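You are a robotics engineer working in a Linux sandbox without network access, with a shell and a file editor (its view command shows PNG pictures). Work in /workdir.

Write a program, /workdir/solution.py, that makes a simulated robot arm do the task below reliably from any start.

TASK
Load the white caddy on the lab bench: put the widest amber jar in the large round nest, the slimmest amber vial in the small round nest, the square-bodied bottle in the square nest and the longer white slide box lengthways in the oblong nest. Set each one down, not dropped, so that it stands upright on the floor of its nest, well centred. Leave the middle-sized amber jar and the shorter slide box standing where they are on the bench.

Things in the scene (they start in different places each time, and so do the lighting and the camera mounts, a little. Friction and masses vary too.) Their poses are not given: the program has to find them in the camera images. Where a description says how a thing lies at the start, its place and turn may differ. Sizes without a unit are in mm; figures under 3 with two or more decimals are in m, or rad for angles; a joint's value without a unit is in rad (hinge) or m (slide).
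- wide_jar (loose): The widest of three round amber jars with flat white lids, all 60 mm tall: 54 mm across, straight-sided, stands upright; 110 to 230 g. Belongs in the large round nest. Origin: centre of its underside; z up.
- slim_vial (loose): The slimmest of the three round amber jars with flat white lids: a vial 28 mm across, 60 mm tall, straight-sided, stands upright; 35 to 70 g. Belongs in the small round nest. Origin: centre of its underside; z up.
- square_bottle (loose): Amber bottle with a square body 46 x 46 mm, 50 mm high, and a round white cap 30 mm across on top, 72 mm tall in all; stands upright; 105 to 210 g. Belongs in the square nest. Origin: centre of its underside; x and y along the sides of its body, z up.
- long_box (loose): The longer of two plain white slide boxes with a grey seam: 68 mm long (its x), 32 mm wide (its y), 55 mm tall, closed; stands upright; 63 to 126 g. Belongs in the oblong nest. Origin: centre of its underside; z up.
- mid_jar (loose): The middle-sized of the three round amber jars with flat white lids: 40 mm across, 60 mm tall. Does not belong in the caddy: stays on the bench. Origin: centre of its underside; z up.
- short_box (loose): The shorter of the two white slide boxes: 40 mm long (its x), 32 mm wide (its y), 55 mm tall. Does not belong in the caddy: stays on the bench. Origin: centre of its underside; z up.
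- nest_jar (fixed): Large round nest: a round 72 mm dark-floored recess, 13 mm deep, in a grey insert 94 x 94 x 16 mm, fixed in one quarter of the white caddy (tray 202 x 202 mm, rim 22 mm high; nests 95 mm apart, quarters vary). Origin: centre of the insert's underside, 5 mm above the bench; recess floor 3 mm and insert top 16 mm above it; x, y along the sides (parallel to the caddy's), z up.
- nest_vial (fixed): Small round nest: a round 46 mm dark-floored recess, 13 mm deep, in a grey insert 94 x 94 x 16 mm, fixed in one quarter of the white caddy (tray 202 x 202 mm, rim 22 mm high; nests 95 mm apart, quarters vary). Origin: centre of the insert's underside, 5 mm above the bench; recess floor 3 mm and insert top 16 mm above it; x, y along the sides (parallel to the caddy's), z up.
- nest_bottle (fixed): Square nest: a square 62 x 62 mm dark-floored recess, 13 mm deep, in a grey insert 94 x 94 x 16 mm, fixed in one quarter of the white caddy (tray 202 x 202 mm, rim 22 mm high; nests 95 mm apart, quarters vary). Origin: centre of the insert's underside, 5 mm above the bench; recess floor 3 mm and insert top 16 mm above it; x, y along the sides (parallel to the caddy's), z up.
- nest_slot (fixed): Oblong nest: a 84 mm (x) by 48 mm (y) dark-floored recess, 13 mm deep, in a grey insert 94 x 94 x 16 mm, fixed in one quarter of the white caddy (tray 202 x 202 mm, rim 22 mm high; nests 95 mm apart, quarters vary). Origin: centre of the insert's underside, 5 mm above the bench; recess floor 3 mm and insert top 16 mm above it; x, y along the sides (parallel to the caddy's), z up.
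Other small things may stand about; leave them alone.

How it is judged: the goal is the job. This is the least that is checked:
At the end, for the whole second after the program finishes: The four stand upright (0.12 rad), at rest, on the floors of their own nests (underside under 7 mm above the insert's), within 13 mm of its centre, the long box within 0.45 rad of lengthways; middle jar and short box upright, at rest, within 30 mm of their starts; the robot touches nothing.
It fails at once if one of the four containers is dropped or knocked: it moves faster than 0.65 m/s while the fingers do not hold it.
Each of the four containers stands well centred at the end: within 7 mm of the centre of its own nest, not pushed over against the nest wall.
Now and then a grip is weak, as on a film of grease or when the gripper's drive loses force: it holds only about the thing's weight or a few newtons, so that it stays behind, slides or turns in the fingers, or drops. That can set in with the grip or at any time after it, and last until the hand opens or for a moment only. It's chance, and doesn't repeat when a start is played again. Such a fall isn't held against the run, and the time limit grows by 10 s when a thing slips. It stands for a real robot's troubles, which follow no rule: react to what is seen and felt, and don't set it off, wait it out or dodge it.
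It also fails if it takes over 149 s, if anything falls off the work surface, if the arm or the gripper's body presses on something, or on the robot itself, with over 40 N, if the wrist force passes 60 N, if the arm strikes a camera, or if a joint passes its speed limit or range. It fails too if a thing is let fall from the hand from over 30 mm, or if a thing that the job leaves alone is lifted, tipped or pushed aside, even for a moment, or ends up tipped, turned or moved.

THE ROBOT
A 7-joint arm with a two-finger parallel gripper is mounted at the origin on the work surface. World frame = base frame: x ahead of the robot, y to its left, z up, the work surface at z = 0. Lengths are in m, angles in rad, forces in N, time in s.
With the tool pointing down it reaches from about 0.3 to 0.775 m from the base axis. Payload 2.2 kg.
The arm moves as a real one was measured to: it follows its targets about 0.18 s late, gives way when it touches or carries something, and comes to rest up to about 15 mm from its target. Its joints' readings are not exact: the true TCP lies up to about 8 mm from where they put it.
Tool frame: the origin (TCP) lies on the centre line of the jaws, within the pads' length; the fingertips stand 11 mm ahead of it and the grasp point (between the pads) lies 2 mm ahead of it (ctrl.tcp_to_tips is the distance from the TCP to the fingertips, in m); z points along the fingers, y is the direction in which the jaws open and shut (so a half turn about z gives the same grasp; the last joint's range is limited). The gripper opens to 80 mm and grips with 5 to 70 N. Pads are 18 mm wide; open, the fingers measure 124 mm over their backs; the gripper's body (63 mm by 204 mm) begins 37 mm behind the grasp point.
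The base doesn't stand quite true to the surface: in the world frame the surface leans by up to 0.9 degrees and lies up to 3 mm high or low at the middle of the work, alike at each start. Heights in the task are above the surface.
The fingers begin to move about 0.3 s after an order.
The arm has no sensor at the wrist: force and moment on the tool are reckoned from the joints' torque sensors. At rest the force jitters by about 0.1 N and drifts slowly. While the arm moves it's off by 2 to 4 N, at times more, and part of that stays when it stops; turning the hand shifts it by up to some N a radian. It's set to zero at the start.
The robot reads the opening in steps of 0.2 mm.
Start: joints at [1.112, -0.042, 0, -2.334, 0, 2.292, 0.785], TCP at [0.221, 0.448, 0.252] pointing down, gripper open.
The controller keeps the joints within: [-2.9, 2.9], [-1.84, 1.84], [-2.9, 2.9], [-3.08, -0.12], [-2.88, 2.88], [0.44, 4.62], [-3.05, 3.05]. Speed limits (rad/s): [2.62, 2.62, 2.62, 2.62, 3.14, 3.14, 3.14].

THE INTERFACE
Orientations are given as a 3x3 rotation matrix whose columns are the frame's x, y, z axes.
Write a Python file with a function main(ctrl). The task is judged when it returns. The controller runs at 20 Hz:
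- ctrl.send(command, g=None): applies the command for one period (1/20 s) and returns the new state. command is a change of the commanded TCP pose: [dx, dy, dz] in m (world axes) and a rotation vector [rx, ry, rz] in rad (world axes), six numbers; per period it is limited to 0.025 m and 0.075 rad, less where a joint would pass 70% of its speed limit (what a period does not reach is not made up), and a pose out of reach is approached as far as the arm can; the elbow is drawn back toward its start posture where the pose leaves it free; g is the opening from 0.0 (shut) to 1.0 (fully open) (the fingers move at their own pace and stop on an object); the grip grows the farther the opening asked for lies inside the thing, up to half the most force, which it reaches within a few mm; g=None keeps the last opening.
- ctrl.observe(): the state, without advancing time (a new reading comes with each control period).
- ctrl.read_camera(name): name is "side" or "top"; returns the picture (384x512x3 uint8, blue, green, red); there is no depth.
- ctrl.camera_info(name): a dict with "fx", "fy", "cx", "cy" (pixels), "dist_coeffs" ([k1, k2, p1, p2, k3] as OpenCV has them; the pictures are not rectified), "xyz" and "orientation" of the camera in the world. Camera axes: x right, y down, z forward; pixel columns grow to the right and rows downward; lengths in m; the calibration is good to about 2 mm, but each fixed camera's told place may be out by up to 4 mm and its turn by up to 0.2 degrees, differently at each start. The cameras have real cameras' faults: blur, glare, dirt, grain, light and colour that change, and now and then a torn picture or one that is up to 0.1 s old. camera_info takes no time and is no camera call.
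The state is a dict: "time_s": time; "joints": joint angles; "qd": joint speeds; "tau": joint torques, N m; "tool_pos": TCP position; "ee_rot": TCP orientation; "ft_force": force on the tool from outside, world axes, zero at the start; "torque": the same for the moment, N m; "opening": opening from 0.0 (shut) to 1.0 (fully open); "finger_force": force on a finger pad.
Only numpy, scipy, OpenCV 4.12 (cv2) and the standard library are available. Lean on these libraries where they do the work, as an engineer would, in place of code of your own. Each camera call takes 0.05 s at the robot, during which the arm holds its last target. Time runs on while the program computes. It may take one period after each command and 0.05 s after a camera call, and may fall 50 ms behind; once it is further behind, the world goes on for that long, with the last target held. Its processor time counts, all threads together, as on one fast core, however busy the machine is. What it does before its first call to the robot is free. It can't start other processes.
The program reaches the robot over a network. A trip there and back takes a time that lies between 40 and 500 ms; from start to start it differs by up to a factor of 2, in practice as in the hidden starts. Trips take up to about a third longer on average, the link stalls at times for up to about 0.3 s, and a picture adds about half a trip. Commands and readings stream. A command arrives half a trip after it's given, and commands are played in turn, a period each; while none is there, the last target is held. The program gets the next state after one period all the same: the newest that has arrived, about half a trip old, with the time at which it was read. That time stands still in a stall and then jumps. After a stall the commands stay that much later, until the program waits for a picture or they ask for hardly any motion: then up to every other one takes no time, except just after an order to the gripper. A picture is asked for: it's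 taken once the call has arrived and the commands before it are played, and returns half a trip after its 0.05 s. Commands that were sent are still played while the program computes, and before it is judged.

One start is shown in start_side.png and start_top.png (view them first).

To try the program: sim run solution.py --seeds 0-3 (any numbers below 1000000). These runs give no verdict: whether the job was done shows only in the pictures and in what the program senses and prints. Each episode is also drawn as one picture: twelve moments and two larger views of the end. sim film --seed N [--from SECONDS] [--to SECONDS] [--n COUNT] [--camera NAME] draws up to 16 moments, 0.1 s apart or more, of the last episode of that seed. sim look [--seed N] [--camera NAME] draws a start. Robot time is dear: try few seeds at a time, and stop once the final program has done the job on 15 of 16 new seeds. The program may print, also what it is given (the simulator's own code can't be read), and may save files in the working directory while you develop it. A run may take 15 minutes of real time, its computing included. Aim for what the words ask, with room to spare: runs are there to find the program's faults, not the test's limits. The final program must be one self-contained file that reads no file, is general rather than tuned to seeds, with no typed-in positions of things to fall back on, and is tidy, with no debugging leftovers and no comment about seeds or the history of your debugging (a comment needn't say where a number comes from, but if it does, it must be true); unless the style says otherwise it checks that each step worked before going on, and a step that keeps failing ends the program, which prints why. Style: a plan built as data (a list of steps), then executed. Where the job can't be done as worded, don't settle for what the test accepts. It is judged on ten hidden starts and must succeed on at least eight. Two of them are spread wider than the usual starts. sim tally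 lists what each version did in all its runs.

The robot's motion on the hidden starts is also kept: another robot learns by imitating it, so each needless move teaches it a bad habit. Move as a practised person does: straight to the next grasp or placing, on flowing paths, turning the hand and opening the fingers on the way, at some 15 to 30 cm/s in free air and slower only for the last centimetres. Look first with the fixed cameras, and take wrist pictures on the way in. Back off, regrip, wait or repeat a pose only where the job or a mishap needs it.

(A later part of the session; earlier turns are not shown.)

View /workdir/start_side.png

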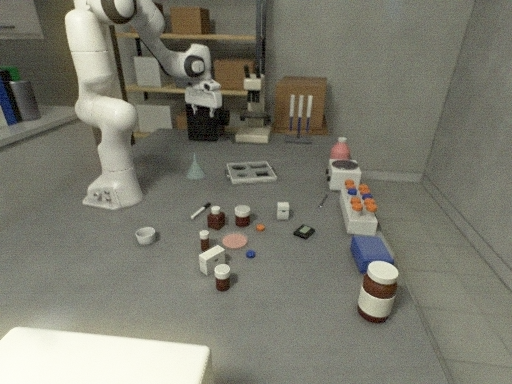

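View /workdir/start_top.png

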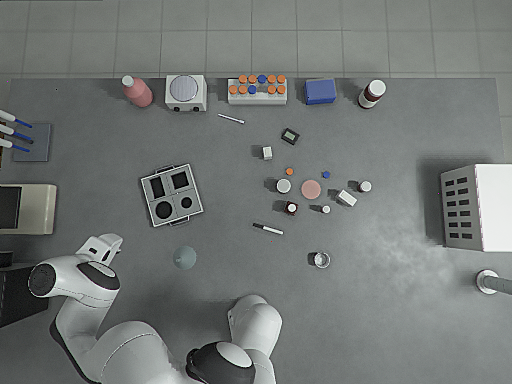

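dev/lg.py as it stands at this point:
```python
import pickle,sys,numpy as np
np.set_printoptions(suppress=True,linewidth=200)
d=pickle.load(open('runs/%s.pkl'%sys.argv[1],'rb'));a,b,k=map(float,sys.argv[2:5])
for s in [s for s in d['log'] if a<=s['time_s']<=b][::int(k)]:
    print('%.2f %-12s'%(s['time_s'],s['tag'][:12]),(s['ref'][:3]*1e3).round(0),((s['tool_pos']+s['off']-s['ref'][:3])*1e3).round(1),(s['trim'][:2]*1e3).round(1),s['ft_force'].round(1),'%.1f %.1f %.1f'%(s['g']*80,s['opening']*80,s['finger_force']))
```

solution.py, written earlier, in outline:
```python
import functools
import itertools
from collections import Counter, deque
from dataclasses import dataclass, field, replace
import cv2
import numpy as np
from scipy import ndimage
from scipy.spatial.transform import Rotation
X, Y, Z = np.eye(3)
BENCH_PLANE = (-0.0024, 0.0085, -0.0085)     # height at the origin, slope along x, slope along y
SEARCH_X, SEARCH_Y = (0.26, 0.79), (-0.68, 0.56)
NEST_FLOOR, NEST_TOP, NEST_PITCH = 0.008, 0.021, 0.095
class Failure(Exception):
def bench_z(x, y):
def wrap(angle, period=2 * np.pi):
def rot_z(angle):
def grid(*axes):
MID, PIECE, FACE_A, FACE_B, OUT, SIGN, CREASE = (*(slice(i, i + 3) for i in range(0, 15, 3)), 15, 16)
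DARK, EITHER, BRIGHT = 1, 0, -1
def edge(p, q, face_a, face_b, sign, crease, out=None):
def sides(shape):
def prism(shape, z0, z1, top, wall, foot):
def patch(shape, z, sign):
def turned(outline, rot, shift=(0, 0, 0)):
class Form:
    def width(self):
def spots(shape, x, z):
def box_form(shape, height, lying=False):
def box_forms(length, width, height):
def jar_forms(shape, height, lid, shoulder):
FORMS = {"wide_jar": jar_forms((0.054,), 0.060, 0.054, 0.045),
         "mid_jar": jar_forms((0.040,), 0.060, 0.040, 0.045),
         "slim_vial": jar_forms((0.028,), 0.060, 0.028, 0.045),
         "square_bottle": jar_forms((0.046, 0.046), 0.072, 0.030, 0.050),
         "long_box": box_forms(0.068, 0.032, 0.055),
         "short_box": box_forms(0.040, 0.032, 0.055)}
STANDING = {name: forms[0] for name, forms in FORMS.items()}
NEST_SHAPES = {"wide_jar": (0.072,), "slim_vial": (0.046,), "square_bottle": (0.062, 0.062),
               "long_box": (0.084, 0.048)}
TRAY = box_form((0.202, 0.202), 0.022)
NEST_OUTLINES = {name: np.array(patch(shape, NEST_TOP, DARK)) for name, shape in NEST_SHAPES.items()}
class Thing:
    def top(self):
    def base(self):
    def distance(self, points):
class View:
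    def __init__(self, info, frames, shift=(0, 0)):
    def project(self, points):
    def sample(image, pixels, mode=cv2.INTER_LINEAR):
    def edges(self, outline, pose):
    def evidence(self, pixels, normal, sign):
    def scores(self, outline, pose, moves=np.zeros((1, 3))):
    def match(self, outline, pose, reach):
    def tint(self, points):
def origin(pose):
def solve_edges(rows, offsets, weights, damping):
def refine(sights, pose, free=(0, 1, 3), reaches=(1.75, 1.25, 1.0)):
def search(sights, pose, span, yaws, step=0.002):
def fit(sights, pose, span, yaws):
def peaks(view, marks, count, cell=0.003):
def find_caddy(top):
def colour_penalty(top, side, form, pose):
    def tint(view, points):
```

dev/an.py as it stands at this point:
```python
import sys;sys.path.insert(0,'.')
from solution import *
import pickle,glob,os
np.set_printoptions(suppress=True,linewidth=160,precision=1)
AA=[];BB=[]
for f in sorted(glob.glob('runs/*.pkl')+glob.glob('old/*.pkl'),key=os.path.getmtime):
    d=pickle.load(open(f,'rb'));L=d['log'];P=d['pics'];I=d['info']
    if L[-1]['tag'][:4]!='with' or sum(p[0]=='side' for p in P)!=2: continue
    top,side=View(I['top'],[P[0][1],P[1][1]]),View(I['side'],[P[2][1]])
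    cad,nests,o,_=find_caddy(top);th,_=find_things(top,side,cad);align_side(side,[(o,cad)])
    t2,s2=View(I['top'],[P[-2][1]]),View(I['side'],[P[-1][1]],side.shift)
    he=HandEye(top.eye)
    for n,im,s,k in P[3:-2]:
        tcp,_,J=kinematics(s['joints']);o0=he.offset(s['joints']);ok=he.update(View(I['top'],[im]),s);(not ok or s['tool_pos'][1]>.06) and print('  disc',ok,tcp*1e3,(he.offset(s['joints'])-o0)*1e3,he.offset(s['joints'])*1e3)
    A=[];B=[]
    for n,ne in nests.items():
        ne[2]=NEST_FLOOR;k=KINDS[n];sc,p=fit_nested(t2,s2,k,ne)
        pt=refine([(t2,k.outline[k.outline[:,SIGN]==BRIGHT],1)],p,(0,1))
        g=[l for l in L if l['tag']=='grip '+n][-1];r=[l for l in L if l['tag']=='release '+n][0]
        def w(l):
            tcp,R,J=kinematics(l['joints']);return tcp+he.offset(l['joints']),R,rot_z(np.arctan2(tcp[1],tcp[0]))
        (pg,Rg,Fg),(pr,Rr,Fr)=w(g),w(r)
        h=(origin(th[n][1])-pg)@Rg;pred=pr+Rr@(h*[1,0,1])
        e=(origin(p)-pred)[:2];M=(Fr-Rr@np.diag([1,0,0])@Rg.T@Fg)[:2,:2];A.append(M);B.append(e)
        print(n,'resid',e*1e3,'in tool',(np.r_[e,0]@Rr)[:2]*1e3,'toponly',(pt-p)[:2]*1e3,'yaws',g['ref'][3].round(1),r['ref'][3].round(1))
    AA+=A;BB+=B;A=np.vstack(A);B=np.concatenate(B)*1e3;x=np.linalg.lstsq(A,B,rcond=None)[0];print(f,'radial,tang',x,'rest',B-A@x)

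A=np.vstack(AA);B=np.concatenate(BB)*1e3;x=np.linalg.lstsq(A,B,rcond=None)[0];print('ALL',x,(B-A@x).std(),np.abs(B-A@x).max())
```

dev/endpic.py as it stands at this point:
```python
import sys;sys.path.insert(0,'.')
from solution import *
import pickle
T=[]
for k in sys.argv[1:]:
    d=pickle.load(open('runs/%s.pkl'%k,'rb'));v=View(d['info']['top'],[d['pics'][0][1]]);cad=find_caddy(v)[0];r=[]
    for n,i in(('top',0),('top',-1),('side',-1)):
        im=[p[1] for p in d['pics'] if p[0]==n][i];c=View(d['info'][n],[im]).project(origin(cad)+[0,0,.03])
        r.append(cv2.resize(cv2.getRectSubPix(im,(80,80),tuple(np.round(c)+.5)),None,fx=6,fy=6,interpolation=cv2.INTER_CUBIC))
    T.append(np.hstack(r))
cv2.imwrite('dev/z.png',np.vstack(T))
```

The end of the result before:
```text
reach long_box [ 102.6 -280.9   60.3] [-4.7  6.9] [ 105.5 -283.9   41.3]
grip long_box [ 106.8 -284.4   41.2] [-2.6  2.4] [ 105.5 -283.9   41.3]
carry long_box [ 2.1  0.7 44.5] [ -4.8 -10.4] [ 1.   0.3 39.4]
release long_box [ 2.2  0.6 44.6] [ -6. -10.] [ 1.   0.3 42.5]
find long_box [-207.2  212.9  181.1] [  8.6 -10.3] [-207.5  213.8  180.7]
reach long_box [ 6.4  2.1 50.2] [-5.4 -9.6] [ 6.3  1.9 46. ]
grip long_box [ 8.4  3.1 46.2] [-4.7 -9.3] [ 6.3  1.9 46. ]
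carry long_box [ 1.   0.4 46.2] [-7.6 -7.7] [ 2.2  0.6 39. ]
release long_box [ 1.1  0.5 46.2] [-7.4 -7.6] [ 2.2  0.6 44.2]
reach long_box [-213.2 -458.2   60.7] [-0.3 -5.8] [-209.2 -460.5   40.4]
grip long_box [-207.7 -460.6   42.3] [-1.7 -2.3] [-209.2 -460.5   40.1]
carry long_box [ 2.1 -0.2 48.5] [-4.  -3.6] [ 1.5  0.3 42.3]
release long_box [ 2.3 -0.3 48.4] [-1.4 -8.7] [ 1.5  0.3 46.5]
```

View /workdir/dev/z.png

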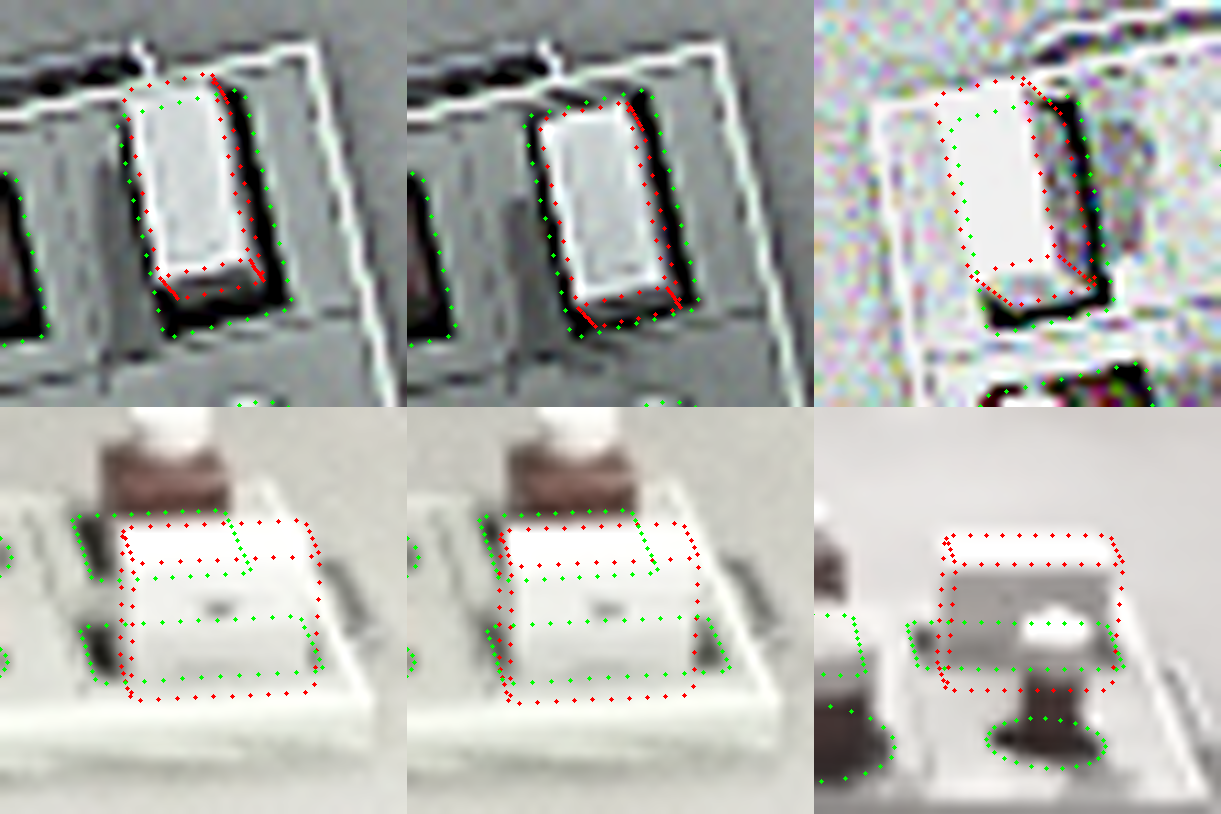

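```bash
cd /workdir; python3 dev/lg.py 351278 52.5 57.4 2;echo; python3 dev/lg.py 351278 21.5 23 2; echo; python3 dev/lg.py 351278 25.4 28 2; sed -i 's/cad,nests,o,_=find_caddy(top);th,_=find_things(top,side,cad);align_side(side,\[(o,cad)\])/tray,o,nests=find_caddy(top);th=find_things(top,side,tray);align_side(side,[(o,tray.pose)])/; s/ne\[2\]=NEST_FLOOR;k=KINDS\[n\];sc,p=fit_nested(t2,s2,k,ne)/k=ne.form;p=fit_thing(t2,s2,k,ne.pose,.012,.3).pose/; s/th\[n\]\[1\]/th[n].pose/' dev/an.py; sed -i "s/!='with' or/ not in('with','insp') or/" dev/an.py; python3 dev/an.py | grep -v disc
```

```text
52.53 reach long_b [554. 116.  58.] [-1.2 -0.   9.7] [3.6 1.1] [ 1.   0.8 -0.3] 62.0 62.1 0.0
52.62 reach long_b [554. 116.  55.] [-0.4  0.1  8. ] [3.6 1.1] [-0.3  0.4 -0.9] 62.0 62.1 0.0
52.73 reach long_b [554. 116.  55.] [0.1 0.2 4.2] [3.6 1. ] [0.3 0.5 0.3] 62.0 62.1 0.0
52.83 grip long_bo [554. 116.  55.] [0.4 0.3 1.6] [3.6 1. ] [ 1.3  0.3 -0.1] 20.0 62.1 0.0
52.93 grip long_bo [554. 116.  55.] [ 0.6  0.4 -0.2] [3.6 1. ] [ 0.7 -0.1 -0.2] 20.0 62.1 0.0
53.03 grip long_bo [554. 116.  55.] [ 0.9  0.4 -0.5] [3.6 1. ] [ 0.4  0.5 -0.7] 20.0 62.1 0.0
53.35 grip long_bo [554. 116.  55.] [2.1 1.1 0.2] [3.6 1. ] [ 0.   0.9 -0.6] 20.0 47.2 0.0
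53.45 grip long_bo [554. 116.  55.] [2.1 1.1 0.2] [3.6 1. ] [-0.   0.8 -0.5] 20.0 37.3 0.0
53.55 grip long_bo [554. 116.  55.] [2.1 1.2 0.2] [3.6 1. ] [-0.1  0.5 -0.5] 20.0 31.7 34.8
53.66 carry long_b [554. 116.  56.] [ 2.1  1.2 -0.5] [2.9 0.7] [-0.1  0.7 -0.4] 20.0 31.7 34.8
53.75 carry long_b [554. 116.  62.] [ 2.1  1.2 -6.2] [2.4 0.4] [-0.1  0.8 -0.4] 20.0 31.7 34.8
53.85 carry long_b [554. 116.  73.] [  2.1   1.2 -17.9] [2.  0.2] [-0.1  0.8 -0.5] 20.0 31.7 34.8
53.95 carry long_b [554. 116.  85.] [  2.5   1.2 -29.3] [1.7 0. ] [-0.5  0.6 -2.7] 20.0 31.7 34.8
54.05 carry long_b [552. 115.  91.] [  5.3   1.7 -31.3] [1.7 0. ] [ 0.3  0.6 -3.1] 20.0 31.7 34.8
54.15 carry long_b [550. 115.  92.] [  8.1   2.1 -22.6] [1.6 0. ] [ 0.7  1.1 -2.1] 20.0 31.7 34.8
54.25 carry long_b [550. 115.  87.] [ 8.6  2.  -6.3] [1.6 0. ] [ 0.6  1.4 -1.3] 20.0 31.7 34.8
54.33 carry long_b [550. 115.  82.] [7.5 1.6 6.3] [1.6 0. ] [ 0.8  1.8 -0.2] 20.0 31.7 34.8
54.45 carry long_b [550. 115.  77.] [ 4.4  0.7 13.4] [1.6 0. ] [ 0.2  0.6 -0.5] 20.0 31.7 34.8
54.55 carry long_b [550. 115.  73.] [ 1.5  0.1 14.1] [1.6 0. ] [-1.   0.7 -1.7] 20.0 31.7 34.8
54.66 carry long_b [550. 115.  69.] [ 0.3 -0.1 12.4] [1.6 0. ] [ 1.6  0.1 -1.8] 20.0 31.7 34.8
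54.73 carry long_b [550. 115.  65.] [-0.1 -0.1 11.4] [1.5 0. ] [-0.2  0.4 -1.9] 20.0 31.7 34.8
54.85 carry long_b [550. 115.  62.] [-0.9 -0.2  7.8] [1.7 0.1] [ 0.9  0.3 -1.3] 20.0 31.7 34.8
54.94 carry long_b [550. 115.  59.] [-1.4 -0.3  5.8] [2.1 0.2] [ 0.7  1.7 -2.3] 20.0 31.7 34.8
54.98 carry long_b [550. 115.  58.] [-1.7 -0.4  5.5] [2.6 0.3] [ 0.3  1.3 -1.6] 20.0 31.7 34.8
55.14 carry long_b [550. 115.  57.] [-2.3 -0.5  2.1] [2.9 0.3] [-0.6  1.3 -1.8] 20.0 31.7 34.8
55.25 carry long_b [550. 115.  55.] [-2.5 -0.5  1.6] [3.2 0.4] [-1.1  0.8 -1.4] 20.0 31.7 34.8
55.35 carry long_b [550. 115.  54.] [-2.4 -0.5  2.4] [3.2 0.4] [-1.7  1.2 -1.9] 20.0 31.7 34.8
55.46 carry long_b [550. 115.  52.] [-1.9 -0.4  3.5] [3.2 0.4] [-0.8  1.1 -1.5] 20.0 31.7 34.8
55.55 carry long_b [550. 115.  51.] [-1.5 -0.3  4.4] [3.2 0.4] [-4.6  1.3  6.1] 20.0 31.7 34.8
55.66 carry long_b [550. 115.  50.] [-1.3 -0.2  5.8] [3.2 0.4] [-1.4  1.3  1.6] 20.0 31.7 34.8
55.75 carry long_b [550. 115.  48.] [-1.3 -0.2  7.2] [3.2 0.4] [-1.7  1.   2.4] 20.0 31.7 34.8
55.86 release long [550. 115.  49.] [-1.3 -0.2  6.7] [3.2 0.4] [-2.   1.2  3.1] 52.0 31.7 34.8
55.94 release long [550. 115.  51.] [-1.3 -0.2  4.3] [3.2 0.4] [-2.3  1.1  4. ] 52.0 31.7 34.8
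56.05 release long [550. 115.  53.] [-1.3 -0.2  1.9] [3.2 0.4] [-2.9  1.   5. ] 52.0 31.7 34.8
56.15 release long [550. 115.  53.] [-1.3 -0.2  1.9] [3.2 0.4] [-3.1  1.   5.5] 52.0 31.7 34.8
56.25 release long [550. 115.  53.] [-1.3 -0.2  1.9] [3.2 0.4] [-3.3  0.9  5.2] 52.0 31.7 34.8
56.34 release long [550. 115.  53.] [-1.2 -0.2  2. ] [3.2 0.4] [-0.   1.8  0.3] 52.0 32.9 0.1
56.45 withdraw     [550. 115.  53.] [-1.2 -0.1  2. ] [3.5 0.4] [0.2 1.4 0.7] 52.0 41.6 0.0
56.54 withdraw     [550. 115.  56.] [-1.2 -0.1 -0.5] [3.8 0.5] [0.  1.5 0.7] 52.0 49.7 0.0
56.66 withdraw     [550. 115.  64.] [-1.2 -0.1 -9. ] [4.1 0.5] [0.2 1.4 0.5] 52.0 51.9 0.0
56.76 withdraw     [550. 115.  79.] [ -1.2  -0.1 -23.6] [4.1 0.5] [0.1 1.3 0.5] 52.0 51.9 0.0
56.85 withdraw     [549. 116.  96.] [  0.1  -1.  -40.2] [4.  0.5] [ 0.   1.4 -0.2] 52.0 52.1 0.0
56.96 withdraw     [545. 119. 113.] [  4.9  -4.4 -53.6] [3.4 0.4] [-0.6  1.7 -0.9] 52.0 52.1 0.0
57.06 withdraw     [538. 127. 130.] [ 13.5 -11.6 -61.1] [2.6 0.3] [ 0.4  1.6 -2.3] 52.0 52.1 0.0
57.16 withdraw     [526. 139. 147.] [ 26.5 -22.7 -62.5] [1.7 0.2] [-0.3  0.6 -1. ] 52.0 52.1 0.0
57.25 withdraw     [511. 154. 164.] [ 42.5 -36.4 -61.9] [1.1 0.1] [ 1.6  1.  -1.6] 52.0 52.1 0.0
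57.34 withdraw     [493. 173. 179.] [ 58.  -50.4 -58.5] [0.6 0.1] [ 1.6 -0.2 -1.1] 52.0 52.1 0.0

21.53 grip long_bo [ 653. -170.   51.] [-2.8  3.   8. ] [ 2.4 -2.2] [0.5 0.4 0.6] 20.0 62.1 0.0
21.63 grip long_bo [ 653. -170.   51.] [-2.2  2.2  3.6] [ 2.4 -2.2] [ 0.5  1.9 -0.5] 20.0 62.1 0.0
22.14 grip long_bo [ 653. -170.   51.] [ 1.2 -0.6 -0.2] [ 2.4 -2.2] [-0.   0.1 -0.7] 20.0 51.1 0.0
22.25 grip long_bo [ 653. -170.   51.] [ 1.3 -0.5 -0.2] [ 2.4 -2.2] [ 0.   0.3 -0.7] 20.0 40.7 0.0
22.35 grip long_bo [ 653. -170.   51.] [ 1.3 -0.6 -0.1] [ 2.4 -2.2] [ 0.2  0.1 -1.1] 20.0 31.7 34.8
22.43 carry long_b [ 653. -170.   51.] [ 1.3 -0.6 -0.7] [ 2.  -1.8] [-0.1  0.6  0. ] 20.0 31.7 34.7
22.55 carry long_b [ 653. -170.   56.] [ 1.3 -0.6 -5.2] [ 1.9 -1.6] [-0.2  0.5  0.3] 20.0 31.7 34.7
22.63 carry long_b [ 653. -170.   66.] [  1.3  -0.6 -15.3] [ 1.8 -1.5] [-0.1  0.4  0.3] 20.0 31.7 34.7
22.75 carry long_b [ 653. -170.   79.] [  1.5  -0.7 -28.5] [ 1.7 -1.5] [ 0.2  0.9 -1.8] 20.0 31.7 34.7
22.83 carry long_b [ 653. -169.   89.] [  2.4  -1.3 -36.3] [ 1.2 -1.4] [ 0.2  0.7 -2.3] 20.0 31.7 34.7
22.94 carry long_b [ 652. -167.   94.] [  4.3  -4.3 -31.8] [ 1.1 -1.3] [-0.5 -0.6 -2.3] 20.0 31.7 34.7

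25.45 carry long_b [548. 114.  59.] [-4.5 -1.5  5.6] [4.1 0.1] [-0.1  0.6 -2.6] 20.0 31.7 34.7
25.55 carry long_b [548. 114.  59.] [-3.5 -1.7  2.3] [4.9 0.3] [ 0.2  0.6 -1.5] 20.0 31.7 34.7
25.64 carry long_b [548. 114.  59.] [-2.4 -1.4 -0.1] [5.2 0.5] [-0.2  0.9 -1.6] 20.0 31.7 34.7
25.73 carry long_b [548. 114.  59.] [-1.3 -0.8 -1.7] [5.2 0.7] [-0.2  1.3 -2. ] 20.0 31.7 34.7
25.83 carry long_b [548. 114.  58.] [-0.2 -0.1 -1. ] [5.  0.7] [-0.5  1.4 -1.6] 20.0 31.7 34.7
25.94 carry long_b [548. 114.  56.] [0.7 0.4 0.5] [4.9 0.5] [ 0.4  1.5 -1.4] 20.0 31.7 34.7
26.04 carry long_b [548. 114.  55.] [1.  0.5 1.8] [4.7 0.4] [ 0.3  1.2 -1.3] 20.0 31.7 34.7
26.14 carry long_b [548. 114.  54.] [0.9 0.5 2.4] [4.7 0.4] [ 0.5  1.  -1.2] 20.0 31.7 34.7
26.25 carry long_b [548. 114.  52.] [0.8 0.3 2.4] [4.7 0.4] [ 1.4  1.7 -1.4] 20.0 31.7 34.7
26.34 carry long_b [548. 114.  51.] [1.  0.4 3.2] [4.7 0.4] [-0.6  0.2  3.2] 20.0 31.7 34.7
26.45 carry long_b [548. 114.  49.] [1.1 0.4 4.5] [4.7 0.4] [-3.2 -0.7  7.3] 20.0 31.7 34.7
26.54 release long [548. 114.  48.] [1.1 0.5 5.9] [4.7 0.4] [-3.4 -0.7  8.2] 52.0 31.7 34.7
26.64 release long [548. 114.  49.] [1.1 0.5 4.3] [4.7 0.4] [-3.4 -0.7  9.3] 52.0 31.7 34.7
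26.74 release long [548. 114.  51.] [1.1 0.5 2.8] [4.7 0.4] [-3.5 -0.6  8.6] 52.0 31.7 34.7
26.85 release long [548. 114.  52.] [1.1 0.5 2. ] [4.7 0.4] [-3.1 -0.4  6.5] 52.0 31.7 34.7
26.94 release long [548. 114.  52.] [1.1 0.5 2.1] [4.7 0.4] [-0.1  0.4  0.5] 52.0 32.1 2.0
27.04 release long [548. 114.  52.] [1.2 0.3 2. ] [4.7 0.4] [ 0.3  0.1 -0.5] 52.0 39.2 0.0
27.15 reach wide_j [548. 114.  52.] [1.2 0.1 1.4] [4.2 0.3] [ 0.8  0.1 -0.5] 52.0 49.2 0.0
27.24 reach wide_j [548. 114.  57.] [ 1.1 -0.  -3.3] [4.  0.4] [ 1.2  0.1 -0.2] 52.0 51.6 0.0
27.34 reach wide_j [548. 114.  67.] [  1.1   0.  -13.6] [3.8 0.4] [ 1.4  0.6 -0.8] 52.0 51.9 0.0
27.44 reach wide_j [548. 114.  81.] [  1.3   0.2 -26.7] [3.7 0.4] [ 2.   0.9 -0.5] 52.0 52.1 0.0
27.55 reach wide_j [548. 114.  91.] [  2.8   0.9 -32.5] [3.2 0.2] [ 0.4  1.4 -1.8] 80.0 52.1 0.0
27.65 reach wide_j [548. 111.  95.] [  4.7   3.5 -27.6] [2.9 0.2] [ 0.8  0.4 -1.1] 80.0 52.1 0.0
27.74 reach wide_j [547. 104.  96.] [  7.1  10.7 -16.3] [2.4 0.2] [-0.7  0.2 -0.7] 80.0 52.1 0.0
27.85 reach wide_j [546.  90.  96.] [ 9.5 22.8 -3.7] [1.7 0.1] [0.7 1.7 0.3] 80.0 52.1 0.0
27.94 reach wide_j [543.  71.  96.] [11.1 38.3  2. ] [1.1 0.1] [0.  1.6 0.5] 80.0 55.3 0.0
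wide_jar resid [ 1.4 -1. ] in tool [1.4 1. ] toponly [0.2 0.1] yaws 0.0 0.0
slim_vial resid [-0.6 -0.5] in tool [-0.4  0.6] toponly [0.5 0.2] yaws -0.5 -0.3
square_bottle resid [ 0.8 -0.7] in tool [0.8 0.7] toponly [-0.1  0.2] yaws -0.2 0.1
long_box resid [-1.8 -1.1] in tool [-1.9  1. ] toponly [-0.  -0.1] yaws 0.4 0.1
old/343754.pkl radial,tang [-1.5 -0.3] rest [ 1.4  0.1 -0.5  0.8  0.6  0.  -1.5 -0.5]
wide_jar resid [0.7 0.1] in tool [-0.7  0.3] toponly [-0.   0.2] yaws 2.9 2.9
slim_vial resid [ 1.6 -1.5] in tool [-2.1  0.6] toponly [-0.1 -0.1] yaws 1.3 2.1
square_bottle resid [0.9 0.9] in tool [1.1 0.6] toponly [-0.2 -0. ] yaws 0.6 1.2
long_box resid [0.4 0.6] in tool [-0.2  0.7] toponly [-0.4  0.1] yaws 2.4 2.8
old/336028.pkl radial,tang [ 0.7 -0.4] rest [ 0.7 -0.1  1.  -1.9  0.1  0.9  0.3  0.4]
wide_jar resid [ 0.5 -0.6] in tool [-0.3  0.7] toponly [0.1 0.1] yaws 1.0 1.0
slim_vial resid [-0.6 -0.1] in tool [-0.3  0.6] toponly [-0.3 -0.2] yaws -1.0 -1.0
square_bottle resid [0.8 1.3] in tool [ 0.4 -1.5] toponly [-0.5 -1. ] yaws -0.9 -0.3
long_box resid [-0.6 -0.4] in tool [-0.5  0.5] toponly [-0.1  0.1] yaws 0.2 -0.3
old/330502.pkl radial,tang [0.1 0.3] rest [ 0.6 -0.7 -0.6 -0.3  0.7  1.  -0.4 -0.7]
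wide_jar resid [0.7 1.4] in tool [ 1.6 -0.1] toponly [-0.1  0.1] yaws 1.0 1.0
slim_vial resid [ 0.6 -0.1] in tool [0.6 0.2] toponly [-0.1 -0.2] yaws 0.3 0.3
square_bottle resid [1.1 1.2] in tool [ 1.4 -0.8] toponly [-0.1  0. ] yaws -0.6 0.3
long_box resid [-1.8 -2.1] in tool [-2.3  1.4] toponly [-0.1 -0.2] yaws -0.6 0.3
old/320846.pkl radial,tang [ 1.  -0.2] rest [-0.2  1.3  0.4 -0.1  1.   1.4 -1.9 -1.9]
wide_jar resid [0.8 0.3] in tool [0.5 0.7] toponly [0.1 0.2] yaws 1.3 1.3
slim_vial resid [ 0.3 -0.5] in tool [-0.4  0.4] toponly [0.5 0.3] yaws 1.3 1.3
square_bottle resid [ 0.9 -0. ] in tool [ 0.9 -0.2] toponly [-0.2 -0.1] yaws -0.4 -0.3
long_box resid [-1.1 -1.8] in tool [-0.6  2.1] toponly [-0.2 -0. ] yaws 0.6 -0.3
old/321463.pkl radial,tang [ 0.1 -0.6] rest [ 0.6  0.4 -0.  -0.5  0.6  0.5 -1.6 -1.2]
wide_jar resid [ 0.  -1.2] in tool [-1.2  0.3] toponly [0.1 0.2] yaws 1.3 1.3
slim_vial resid [0.2 0. ] in tool [0.1 0.2] toponly [0.7 0.3] yaws 1.3 1.3
square_bottle resid [-0.7 -0.3] in tool [-0.4 -0.6] toponly [0.2 0. ] yaws 1.0 1.4
long_box resid [-1.6  0.6] in tool [1.7 0.4] toponly [-0.3  0.1] yaws 2.4 3.0
old/329818.pkl radial,tang [0.  0.5] rest [ 0.4 -1.2  0.5  0.  -0.4 -0.2 -1.6  0.3]
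wide_jar resid [2.  1.4] in tool [2.4 0.4] toponly [0.2 0.2] yaws 0.8 0.8
slim_vial resid [-0.7  1.4] in tool [-0.3 -1.6] toponly [-0.1 -0. ] yaws 0.3 0.3
square_bottle resid [-1.4 -0.5] in tool [-1.5  0.2] toponly [-0.4 -0.2] yaws -0.0 0.2
long_box resid [3.5 1.7] in tool [ 3.7 -1. ] toponly [ 0.3 -0. ] yaws -0.2 0.2
old/328882.pkl radial,tang [2.1 0.2] rest [ 0.6  1.  -0.8  1.  -1.4 -1.4  3.8  0.9]
wide_jar resid [ 0.5 -1.3] in tool [-0.9  1.1] toponly [-0.  0.] yaws 0.8 1.0
slim_vial resid [1.3 0.3] in tool [1.3 0. ] toponly [-0.  0.] yaws 0.3 0.3
square_bottle resid [-0.3  0.1] in tool [-0.2 -0.1] toponly [0.4 0.2] yaws -0.0 0.2
long_box resid [-1.4  0.2] in tool [-1.4 -0.4] toponly [0.3 0. ] yaws -0.8 0.2
old/351843.pkl radial,tang [-0.1 -0.3] rest [ 0.2 -1.3  0.9  0.6 -0.5  0.4 -1.3  0.5]
wide_jar resid [0.9 0. ] in tool [ 0.9 -0.3] toponly [-0.1  0.1] yaws -0.3 -0.3
slim_vial resid [1.2 0.6] in tool [1.1 0.8] toponly [-0.  0.] yaws 1.0 1.0
square_bottle resid [0.4 1.6] in tool [ 0.  -1.7] toponly [-0.5 -0.5] yaws 0.2 -0.2
long_box resid [-1.1  0.1] in tool [-1.1  0.1] toponly [-0.1 -0. ] yaws 1.0 -0.2
old/356395.pkl radial,tang [0.7 0.2] rest [ 1.1 -0.7  0.9  0.6  0.4  1.  -1.2 -0.4]
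wide_jar resid [-1.   1.1] in tool [1.4 0.5] toponly [0.1 0.1] yaws 2.6 2.6
slim_vial resid [-1.2  0.1] in tool [-0.5 -1.1] toponly [-0. -0.] yaws 1.0 1.0
square_bottle resid [-2.2 -2.7] in tool [-3.2 -1.2] toponly [-0.1 -0. ] yaws 1.7 1.2
long_box resid [ 0.2 -0.1] in tool [-0.2  0. ] toponly [ 0.3 -0.1] yaws 2.3 2.8
old/327794.pkl radial,tang [-0.7  1.4] rest [ 0.1  0.8  0.9  0.6 -0.3 -1.9  0.2 -0.3]
wide_jar resid [-0.2 -0.1] in tool [-0.2  0.1] toponly [-0.1  0.1] yaws 0.0 0.0
slim_vial resid [-0.   0.8] in tool [ 0.4 -0.7] toponly [-0.   0.1] yaws 0.0 0.5
square_bottle resid [-1.6  0.7] in tool [-1.7 -0.3] toponly [-0.3 -0. ] yaws 0.1 -0.2
long_box resid [-0.2  0.3] in tool [-0.3 -0.3] toponly [-0.5  0.1] yaws 0.0 -0.2
runs/340495.pkl radial,tang [-1.   0.6] rest [ 0.4 -0.5  0.4  0.1 -0.8  0.3  0.3  0.2]
wide_jar resid [-1.1  0.7] in tool [-1.2 -0.4] toponly [0.6 0.4] yaws -0.3 -0.3
slim_vial resid [-0.4  0.5] in tool [-0.5 -0.4] toponly [0.3 0. ] yaws -0.3 -0.3
square_bottle resid [-0.3  1. ] in tool [-0.6 -0.9] toponly [-0.8 -0.7] yaws -0.0 -0.3
long_box resid [-0.9  0.3] in tool [-0.9 -0. ] toponly [-0.1 -0.1] yaws -0.5 -0.3
runs/326103.pkl radial,tang [0.  0.7] rest [-0.9  0.1  0.  -0.2  0.4  0.3 -0.5 -0.4]
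wide_jar resid [0.8 0.6] in tool [0.7 0.6] toponly [0.3 0.2] yaws 1.3 1.3
slim_vial resid [1.1 1.1] in tool [1.3 0.8] toponly [ 0.1 -0. ] yaws 1.3 1.3
square_bottle resid [-0.1 -0.9] in tool [0.  0.9] toponly [-0.4 -0.1] yaws 0.4 -0.2
long_box resid [-1.3 -0.2] in tool [-1.3  0.4] toponly [ 0. -0.] yaws -0.0 -0.2
runs/354089.pkl radial,tang [ 0.6 -0.1] rest [ 0.1  0.3  0.5  0.7 -0.7 -1.1 -1.4 -0.4]
ALL [0.1 0.1] 1.0374729818490995 3.5293275450395645
```

```bash
cd /workdir; cat > dev/an5.py <<'E'
import sys;sys.path.insert(0,'.')
import solution
from solution import *
import pickle
np.set_printoptions(suppress=True,linewidth=160,precision=1)
d=pickle.load(open('runs/351278.pkl','rb'));L=d['log'];P=d['pics'];I=d['info']
f0=solution.fit
def f1(*a):
    r=f0(*a);print(round(float(r[0]),2),((r[1][:2]-a[1][:2])*1e3),end=' ');return r
solution.fit=f1;he=HandEye(I['top']['xyz'])
for n,im,s,i in P[3:]:
    if n=='top': print(he.update(View(I['top'],[im]),s),s['time_s'],s['tool_pos']*1e3,he.errors*1e3)
for l in L:
    if 53.3<l['time_s']<56.6 and l['time_s']%.2<.05: print(l['time_s'],l['joints']*1e3,l['tool_pos']*1e3,l['torque']*1e3)
E
python3 dev/an5.py; sim film --seed 14 --from 52.6 --to 57.1 --n 16 --camera side
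```

```text
0.84 [-2.   2.2] True 6.375 [ 489.4 -424.7  100.2] [-0.9  0.8 -0.5  0.9  0.8 -0.2  0.   0.3  0.  -0.4  0.   0.   0. ]
0.86 [-0.1  0.3] True 7.7917 [ 492.1 -430.4   50.9] [-0.9  0.8 -0.5  1.   0.8 -0.2  0.   0.4 -0.  -0.5  0.   0.  -0. ]
0.85 [-0.  -0.1] True 10.1917 [ 491.1 -429.4   49.8] [-0.9  0.8 -0.5  1.   0.8 -0.2  0.   0.4  0.  -0.4  0.   0.   0. ]
0.85 [ 0.2 -0. ] True 12.3917 [ 490.7 -428.7   50.6] [-0.9  0.8 -0.5  1.   0.8 -0.2  0.   0.3  0.  -0.5  0.   0.  -0. ]
0.87 [-2.6 -0.1] True 16.3167 [458.9  86.6  82. ] [-2.   0.1 -0.5  0.1  1.6  1.6  1.5  0.1  1.2 -1.  -0.3  0.2 -0. ]
0.83 [1.3 0.1] True 22.1 [ 661.4 -176.5   50.5] [-2.3  0.2 -0.1  0.5  0.7  1.4  1.4 -0.8  0.8 -1.9 -0.1  0.3 -0. ]
0.86 [1.1 0.5] True 30.3667 [ 525.8 -157.2   49.5] [-2.3  0.4 -0.2  0.5  0.6  1.1  1.2 -1.   1.1 -1.5 -0.2  0.3  0. ]
0.88 [-0.1  0.5] True 39.4 [ 357.7 -254.9   49.8] [-2.3  0.6 -0.3  0.3  0.4  0.9  1.  -1.3  1.2 -2.  -0.3  0.5  0. ]
0.85 [5.5 1.6] False 46.6 [350.  327.7 190.5] [-2.3  0.6 -0.3  0.3  0.4  0.9  1.  -1.3  1.2 -2.  -0.3  0.5  0. ]
0.87 [2.  2.7] True 47.05 [349.4 327.7 190.5] [-0.7  1.   2.3  1.3  2.1  0.4  0.8  0.5 -0.1 -1.1 -0.1  0.6  0. ]
0.85 [0.6 0.7] True 47.2667 [349.4 327.7 190.5] [-0.4  1.1  2.7  1.5  2.3  0.4  0.7  0.9 -0.3 -0.9 -0.1  0.7  0. ]
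0.85 [0.4 0.5] True 47.4917 [349.4 327.7 190.5] [-0.3  1.1  2.9  1.6  2.5  0.3  0.7  1.  -0.5 -0.9 -0.1  0.7  0. ]
0.85 [-0.1  0.8] True 48.5667 [350.  327.5 190.6] [-0.3  1.   3.1  1.7  2.5  0.3  0.7  1.1 -0.5 -0.7 -0.1  0.7  0. ]
0.88 [0.3 0.3] True 48.8083 [350.5 327.  190.6] [-0.2  1.1  3.1  1.7  2.6  0.3  0.7  1.2 -0.5 -0.7 -0.1  0.7  0. ]
0.86 [-0.1 -0.2] True 53.25 [564.  113.1  55. ] [-0.2  1.1  3.2  1.7  2.6  0.3  0.7  1.3 -0.5 -0.7 -0.1  0.7  0. ]
0.86 [ 3.1 -2.1] False 58.7167 [346.9 327.8 189.8] [-0.2  1.1  3.2  1.7  2.6  0.3  0.7  1.3 -0.5 -0.7 -0.1  0.7  0. ]
53.45 [  217.3   538.9   -17.5 -2105.4     1.4  2637.6 -2386.6] [564.1 113.2  55. ] [-24.7 -31.7  43.5]
53.8083 [  216.7   538.9   -16.8 -2105.3     1.4  2637.6 -2386.6] [564.1 113.2  55. ] [43.7 -5.9 37.2]
53.85 [  216.6   538.9   -16.8 -2105.3     1.4  2637.6 -2386.6] [564.1 113.2  55. ] [56.4 21.3 31.2]
54.0083 [  216.1   535.6   -16.7 -2105.3     1.4  2636.7 -2386.6] [564.9 113.1  56.9] [-110.6  -23.3  193.4]
54.05 [  215.8   531.1   -16.7 -2105.3     1.4  2632.7 -2386.6] [565.3 113.1  59.1] [ -5.3 -16.5  66.5]
54.25 [  214.2   485.6   -16.4 -2109.8     1.4  2591.9 -2393.8] [566.6 112.8  80.2] [-31.8 -56.1  78.8]
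54.45 [  211.2   454.1   -14.4 -2131.3     1.4  2584.3 -2410.1] [562.4 111.5  89.9] [-45.2 -27.3  73.6]
54.8083 [  211.    487.    -13.8 -2138.4     1.4  2616.7 -2413.4] [557.4 110.6  71.5] [-105.4  -22.8  180.1]
54.85 [  211.    491.7   -13.8 -2138.4     1.4  2621.2 -2413.4] [557.1 110.5  69.2] [-77.6 -47.6 100.5]
55.25 [  211.    518.3   -13.6 -2137.9     1.4  2646.4 -2413.4] [555.5 110.2  56.4] [ -94.1 -125.3  -44.7]
55.8083 [  211.    524.1   -13.5 -2133.      1.4  2648.1 -2413.4] [556.7 110.6  54.9] [-218.9  246.1   26.1]
56.05 [  211.    524.2   -13.5 -2133.      1.4  2648.2 -2413.4] [556.7 110.6  54.9] [-282.4  474.8   -1.8]
56.2083 [  211.    524.2   -13.5 -2133.      1.4  2648.2 -2413.4] [556.7 110.6  54.9] [-303.   504.6   11.3]
56.25 [  211.    524.2   -13.5 -2133.      1.4  2648.2 -2413.4] [556.7 110.6  54.9] [-307.2  529.4  -10.8]
56.45 [  210.9   524.2   -13.4 -2132.8     1.4  2648.2 -2413.4] [556.8 110.6  55. ] [-160.8 -112.6   79.5]
picture: /workdir/pics/part_0_14.png
```

```bash
cd /workdir; mv runs/* old/; sed -i 's/cad=find_caddy(v)\[0\]/cad=find_caddy(v)[0].pose/' dev/endpic.py; sim run dev/dropped.py --seeds 20-23
```

```text
seed 20: ran (49.53 s, 4.29 s of it while the program computed)
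  peaks (forces smoothed over 0.04 s; joint_speed as a share of its limit): {'wrist_N': 11.24, 'joint_speed': 0.28}
  printed:
    log 352102
    inject wide_jar 0.23
    carry wide_jar: it slipped out of the fingers
      found (True, (0.06, 0.054), array([ 0.415, -0.128,  0.   ,  2.888]), np.float64(0.44)) 43.8
    Stopped: wide_jar has fallen over where the hand cannot stand it up
    scores
    WEAK 3 (9.5167, 'carry long_box', 5.8) (41.4667, 'carry wide_jar', 15.9)
seed 21: ran (17.83 s, 5.06 s of it while the program computed)
  peaks (forces smoothed over 0.04 s; joint_speed as a share of its limit): {'wrist_N': 1.73, 'joint_speed': 0.36}
  printed:
    log 351791
    inject long_box 0.22
    carry long_box: it slipped out of the fingers
      found (True, (0.055, 0.068), array([0.487, 0.014, 0.   , 1.87 ]), np.float64(0.62)) 11.6
    Stopped: long_box has fallen over where the hand cannot stand it up
    scores
seed 22: ran (21.05 s, 2.47 s of it while the program computed)
  peaks (forces smoothed over 0.04 s; joint_speed as a share of its limit): {'wrist_N': 2.09, 'joint_speed': 0.24}
  printed:
    log 325809
    inject slim_vial 0.2
    carry slim_vial: it slipped out of the fingers
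      found (True, (0.06, 0.028), array([ 0.378, -0.199,  0.   ,  1.779]), np.float64(0.19)) 11.6
    find slim_vial: cannot see it
      found (True, (0.06, 0.028), array([ 0.385, -0.196,  0.   ,  2.062]), np.float64(0.22)) 14.6
    find slim_vial: cannot see it
      found (False, (0.028,), array([0.509, 0.263, 0.008, 0.   ]), np.float64(0.01)) 16.0
    find slim_vial: cannot see it
      found (False, (0.028,), array([0.509, 0.262, 0.008, 0.   ]), np.float64(-0.01)) 17.2
    find slim_vial: cannot see it
      found (False, (0.028,), array([0.509, 0.263, 0.008, 0.   ]), np.float64(0.0)) 18.5
    find slim_vial: cannot see it
    Stopped: find slim_vial keeps failing: cannot see it
    scores
    WEAK 1 (9.3167, 'carry slim_vial', 6.6) (9.3167, 'carry slim_vial', 6.6)
seed 23: ran (52.06 s, 1.48 s of it while the program computed)
  peaks (forces smoothed over 0.04 s; joint_speed as a share of its limit): {'wrist_N': 6.02, 'joint_speed': 0.34}
  printed:
    log 342761
    inject square_bottle 0.41
    carry square_bottle: it slipped out of the fingers
      found (False, (0.046, 0.046), array([0.508, 0.026, 0.   , 0.109]), np.float64(0.65)) 28.5
    Loaded; off centre by 2.0 mm (wide_jar), 1.3 mm (slim_vial), 0.5 mm (square_bottle), 0.6 mm (long_box)
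    scores 0.65 0.66 0.66 0.57
    WEAK 2 (18.6, 'carry wide_jar', 11.9) (25.7833, 'carry square_bottle', 1.8)
seed 20 drawn, picture: /workdir/pics/film_43_20.png
seed 21 drawn, picture: /workdir/pics/film_43_21.png
seed 22 drawn, picture: /workdir/pics/film_43_22.png
seed 23 drawn, picture: /workdir/pics/film_43_23.png
4 run
```

```bash
cd /workdir; cat > dev/an6.py <<'E'
import sys;sys.path.insert(0,'.')
from solution import *
import pickle
T=[]
for a in sys.argv[1:]:
    k,x,y=a.split(',')[:3];d=pickle.load(open('runs/%s.pkl'%k,'rb'));P=d['pics'];r=[]
    ii=[i for i in range(4,len(P)) if P[i][0]=='side'][:2]
    for i in (ii[0]-1,ii[0],ii[-1]-1,ii[-1]):
        v=View(d['info'][P[i][0]],[P[i][1]]);q=np.round(v.project(np.array([float(x),float(y),.02])))
        r.append(cv2.resize(cv2.getRectSubPix(P[i][1],(76,76),tuple(q+.5)),None,fx=5,fy=5,interpolation=cv2.INTER_CUBIC))
    T.append(np.hstack(r))
cv2.imwrite('dev/z.png',np.vstack(T))
E
python3 dev/an6.py 352102,.415,-.128 351791,.487,.014 325809,.378,-.199
```

View /workdir/dev/z.png

View /workdir/pics/film_43_22.png

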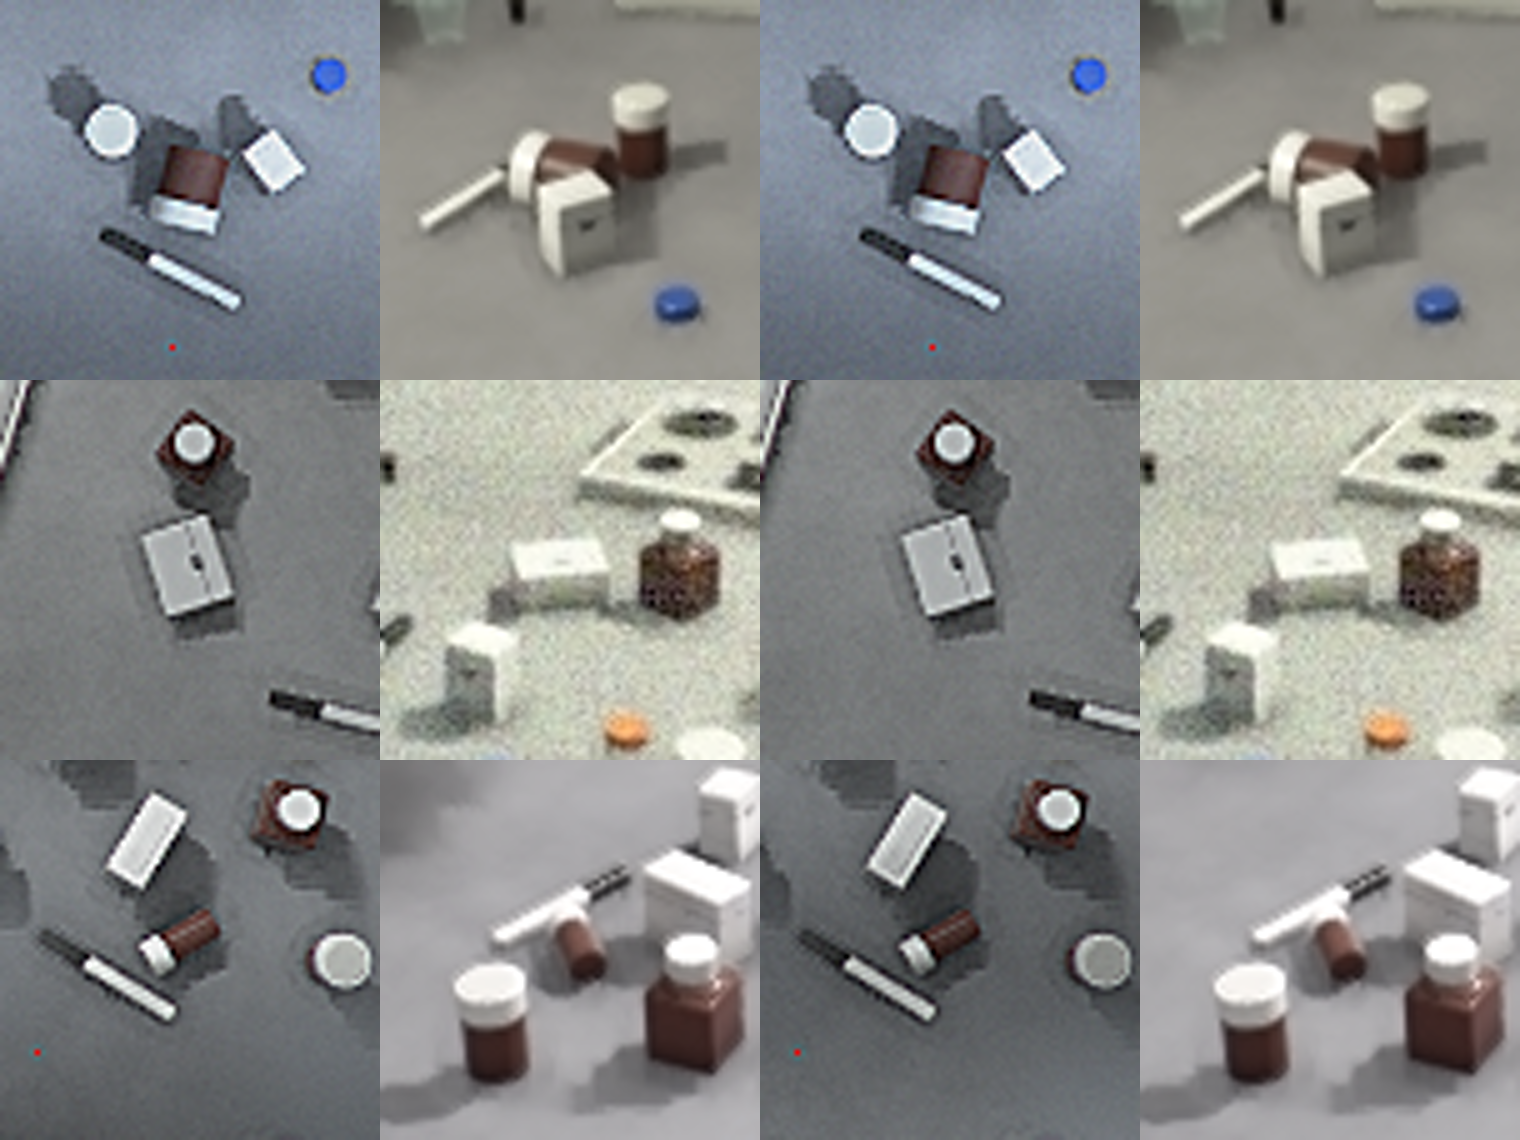

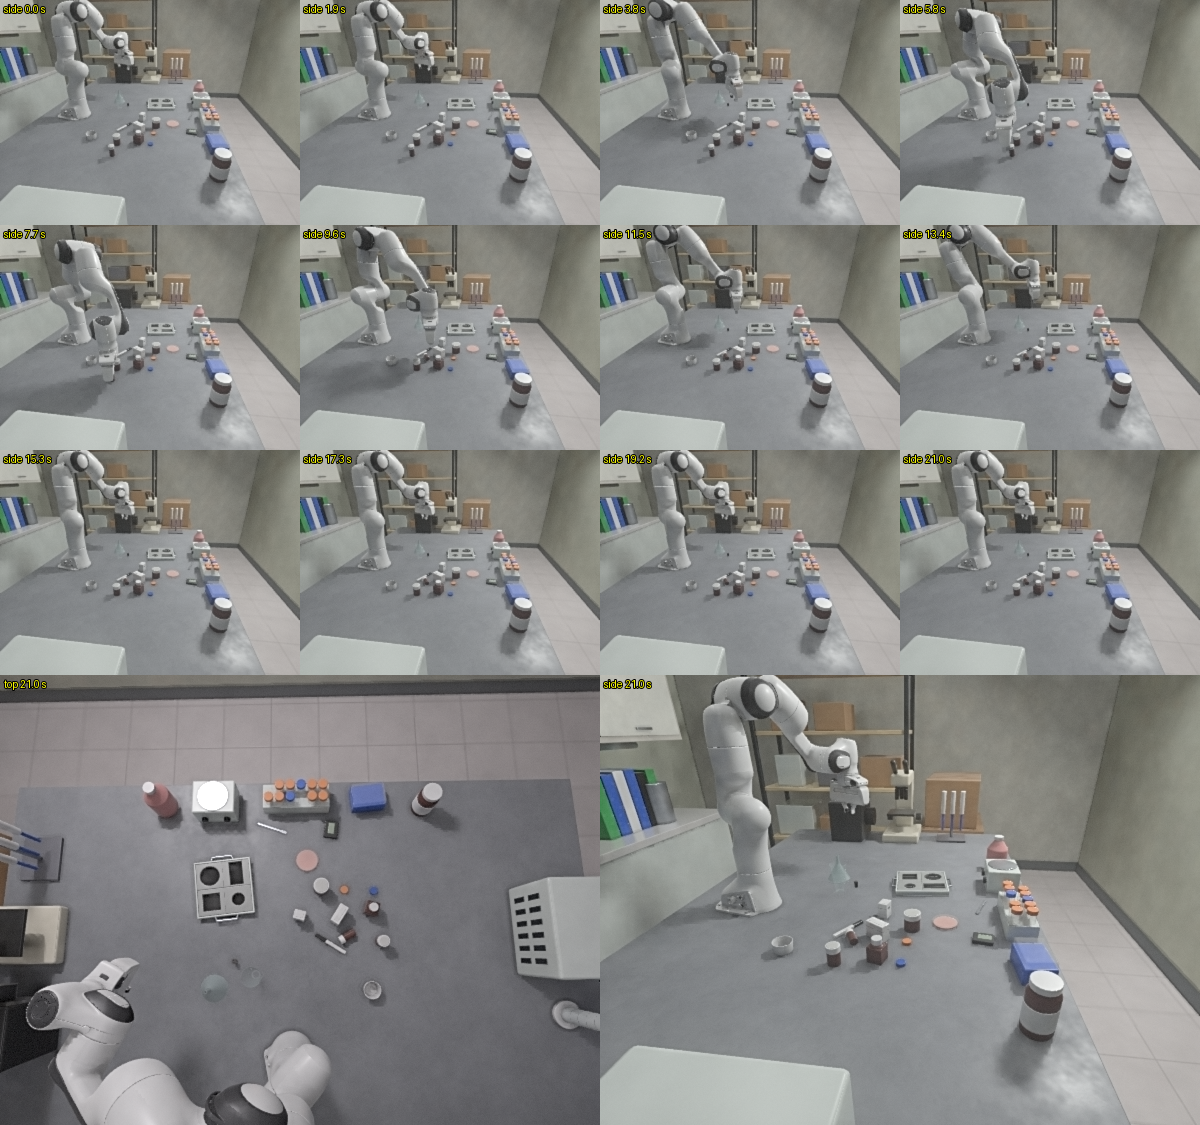

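```bash
cd /workdir; cat > dev/an7.py <<'E'
import sys;sys.path.insert(0,'.')
from solution import *
import pickle
np.set_printoptions(suppress=True,linewidth=160,precision=3)
def load(k,name):
    d=pickle.load(open('runs/%s.pkl'%k,'rb'));P=d['pics'];I=d['info']
    top,side=View(I['top'],[P[0][1],P[1][1]]),View(I['side'],[P[2][1]])
    tray,o,G=find_caddy(top);th=find_things(top,side,tray)
    i=[i for i in range(4,len(P)) if P[i][0]=='side'][0]
    t,s=View(I['top'],[P[i-1][1],P[i-2][1]]),View(I['side'],[P[i][1]],side.shift)
    for l in d['log']:
        if l['tag'][:4]=='rele': th[l['tag'].split()[1]]=G[l['tag'].split()[1]]
    return top,t,s,tray,th,P[i][2]
if __name__=='__main__':
  for k,n,near in(('352102','wide_jar',(.42,-.1)),('351791','long_box',(.48,0)),('325809','slim_vial',(.4,-.1))):
    top,t,s,tray,th,st=load(k,n);oth=[v for m,v in th.items() if m!=n]
    x=find_again(t,s,top,n,np.array(near),oth,tray);f=x.form
    print(n,x.pose,x.score,t.scores(f.outline,x.pose),s.scores(f.outline,x.pose),top.scores(f.outline,x.pose),colour_penalty(t,s,f,x.pose),[np.array(t.tint(origin(x.pose)+p@rot_z(x.pose[3]).T)) for p in (f.white,f.amber) if p is not None])
    if n=='long_box': print('seam',seam_contrast([t],x),seam_contrast([s],x))
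    for lean in(45,35,25,0): print(lean,hand_room(grip_pose(x,x.pose[3],-np.radians(lean)),min(.08,f.width+.024),oth+[tray]),end='; ')
    print()
# where can the arm lean?
q0=REST_JOINTS
for x,y in((.45,-.2),(.55,0),(.62,-.2),(.45,.1)):
  for lean in(35,55):
    r=''
    for az in range(-180,180,30):
        ok=0
        for h in(-1,0,1):
            yaw=np.radians(az)+h*np.pi
            if abs(np.arctan2(y,x)+np.pi/4-yaw)>2.9: continue
            a=np.r_[.221,.448,.252,1.112,0];b=np.r_[x,y,.04,yaw,-(-1)**h*np.radians(lean)]
            ok+=can_follow(q0,arc(a,b,leaning_hand(),[]))
        r+=' %d:%d'%(az,ok)
    print(x,y,lean,r)
E
OPENBLAS_NUM_THREADS=1 python3 dev/an7.py
```

```text
wide_jar [ 0.415 -0.128  0.     2.888] 0.4439939059334193 [0.614] [0.161] [-0.156] 0.0 [array([ 0.615,  0.008, -0.061], dtype=float32), array([-0.459,  0.313, -0.094], dtype=float32)]
45 -0.013194665648283838; 35 0.0009728358443745026; 25 0.005333460661961581; 0 0.007109075790138308; 
long_box [0.487 0.014 0.    1.87 ] 0.6240318923200677 [0.755] [0.405] [0.04] 0.0 [array([ 0.293,  0.003, -0.006], dtype=float32)]
seam -0.095015936 -0.01841906
45 0.01601295127676792; 35 0.015085894138777242; 25 0.008687509548115327; 0 -0.005452109163070273; 
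slim_vial [ 0.378 -0.199  0.     1.779] 0.18657905541093028 [0.375] [-0.128] [-0.145] 0.0 [array([ 0.692, -0.005, -0.037], dtype=float32), array([-0.61 ,  0.169, -0.057], dtype=float32)]
45 -0.02240850121127304; 35 -0.02051272851860138; 25 -0.015486677609354422; 0 -0.010409957865889403; 
0.45 -0.2 35  -180:0 -150:1 -120:1 -90:1 -60:2 -30:2 0:1 30:1 60:1 90:1 120:0 150:0
0.45 -0.2 55  -180:0 -150:1 -120:2 -90:2 -60:1 -30:1 0:1 30:1 60:1 90:1 120:1 150:0
0.55 0 35  -180:0 -150:0 -120:1 -90:1 -60:1 -30:1 0:1 30:1 60:1 90:1 120:1 150:0
0.55 0 55  -180:1 -150:0 -120:1 -90:1 -60:1 -30:1 0:1 30:1 60:1 90:1 120:1 150:0
0.62 -0.2 35  -180:0 -150:0 -120:1 -90:1 -60:1 -30:1 0:1 30:1 60:2 90:2 120:2 150:1
0.62 -0.2 55  -180:0 -150:0 -120:1 -90:1 -60:0 -30:0 0:0 30:0 60:1 90:1 120:1 150:0
0.45 0.1 35  -180:0 -150:0 -120:0 -90:1 -60:1 -30:1 0:1 30:1 60:1 90:1 120:1 150:1
0.45 0.1 55  -180:0 -150:0 -120:0 -90:1 -60:1 -30:1 0:1 30:1 60:1 90:1 120:1 150:0
```

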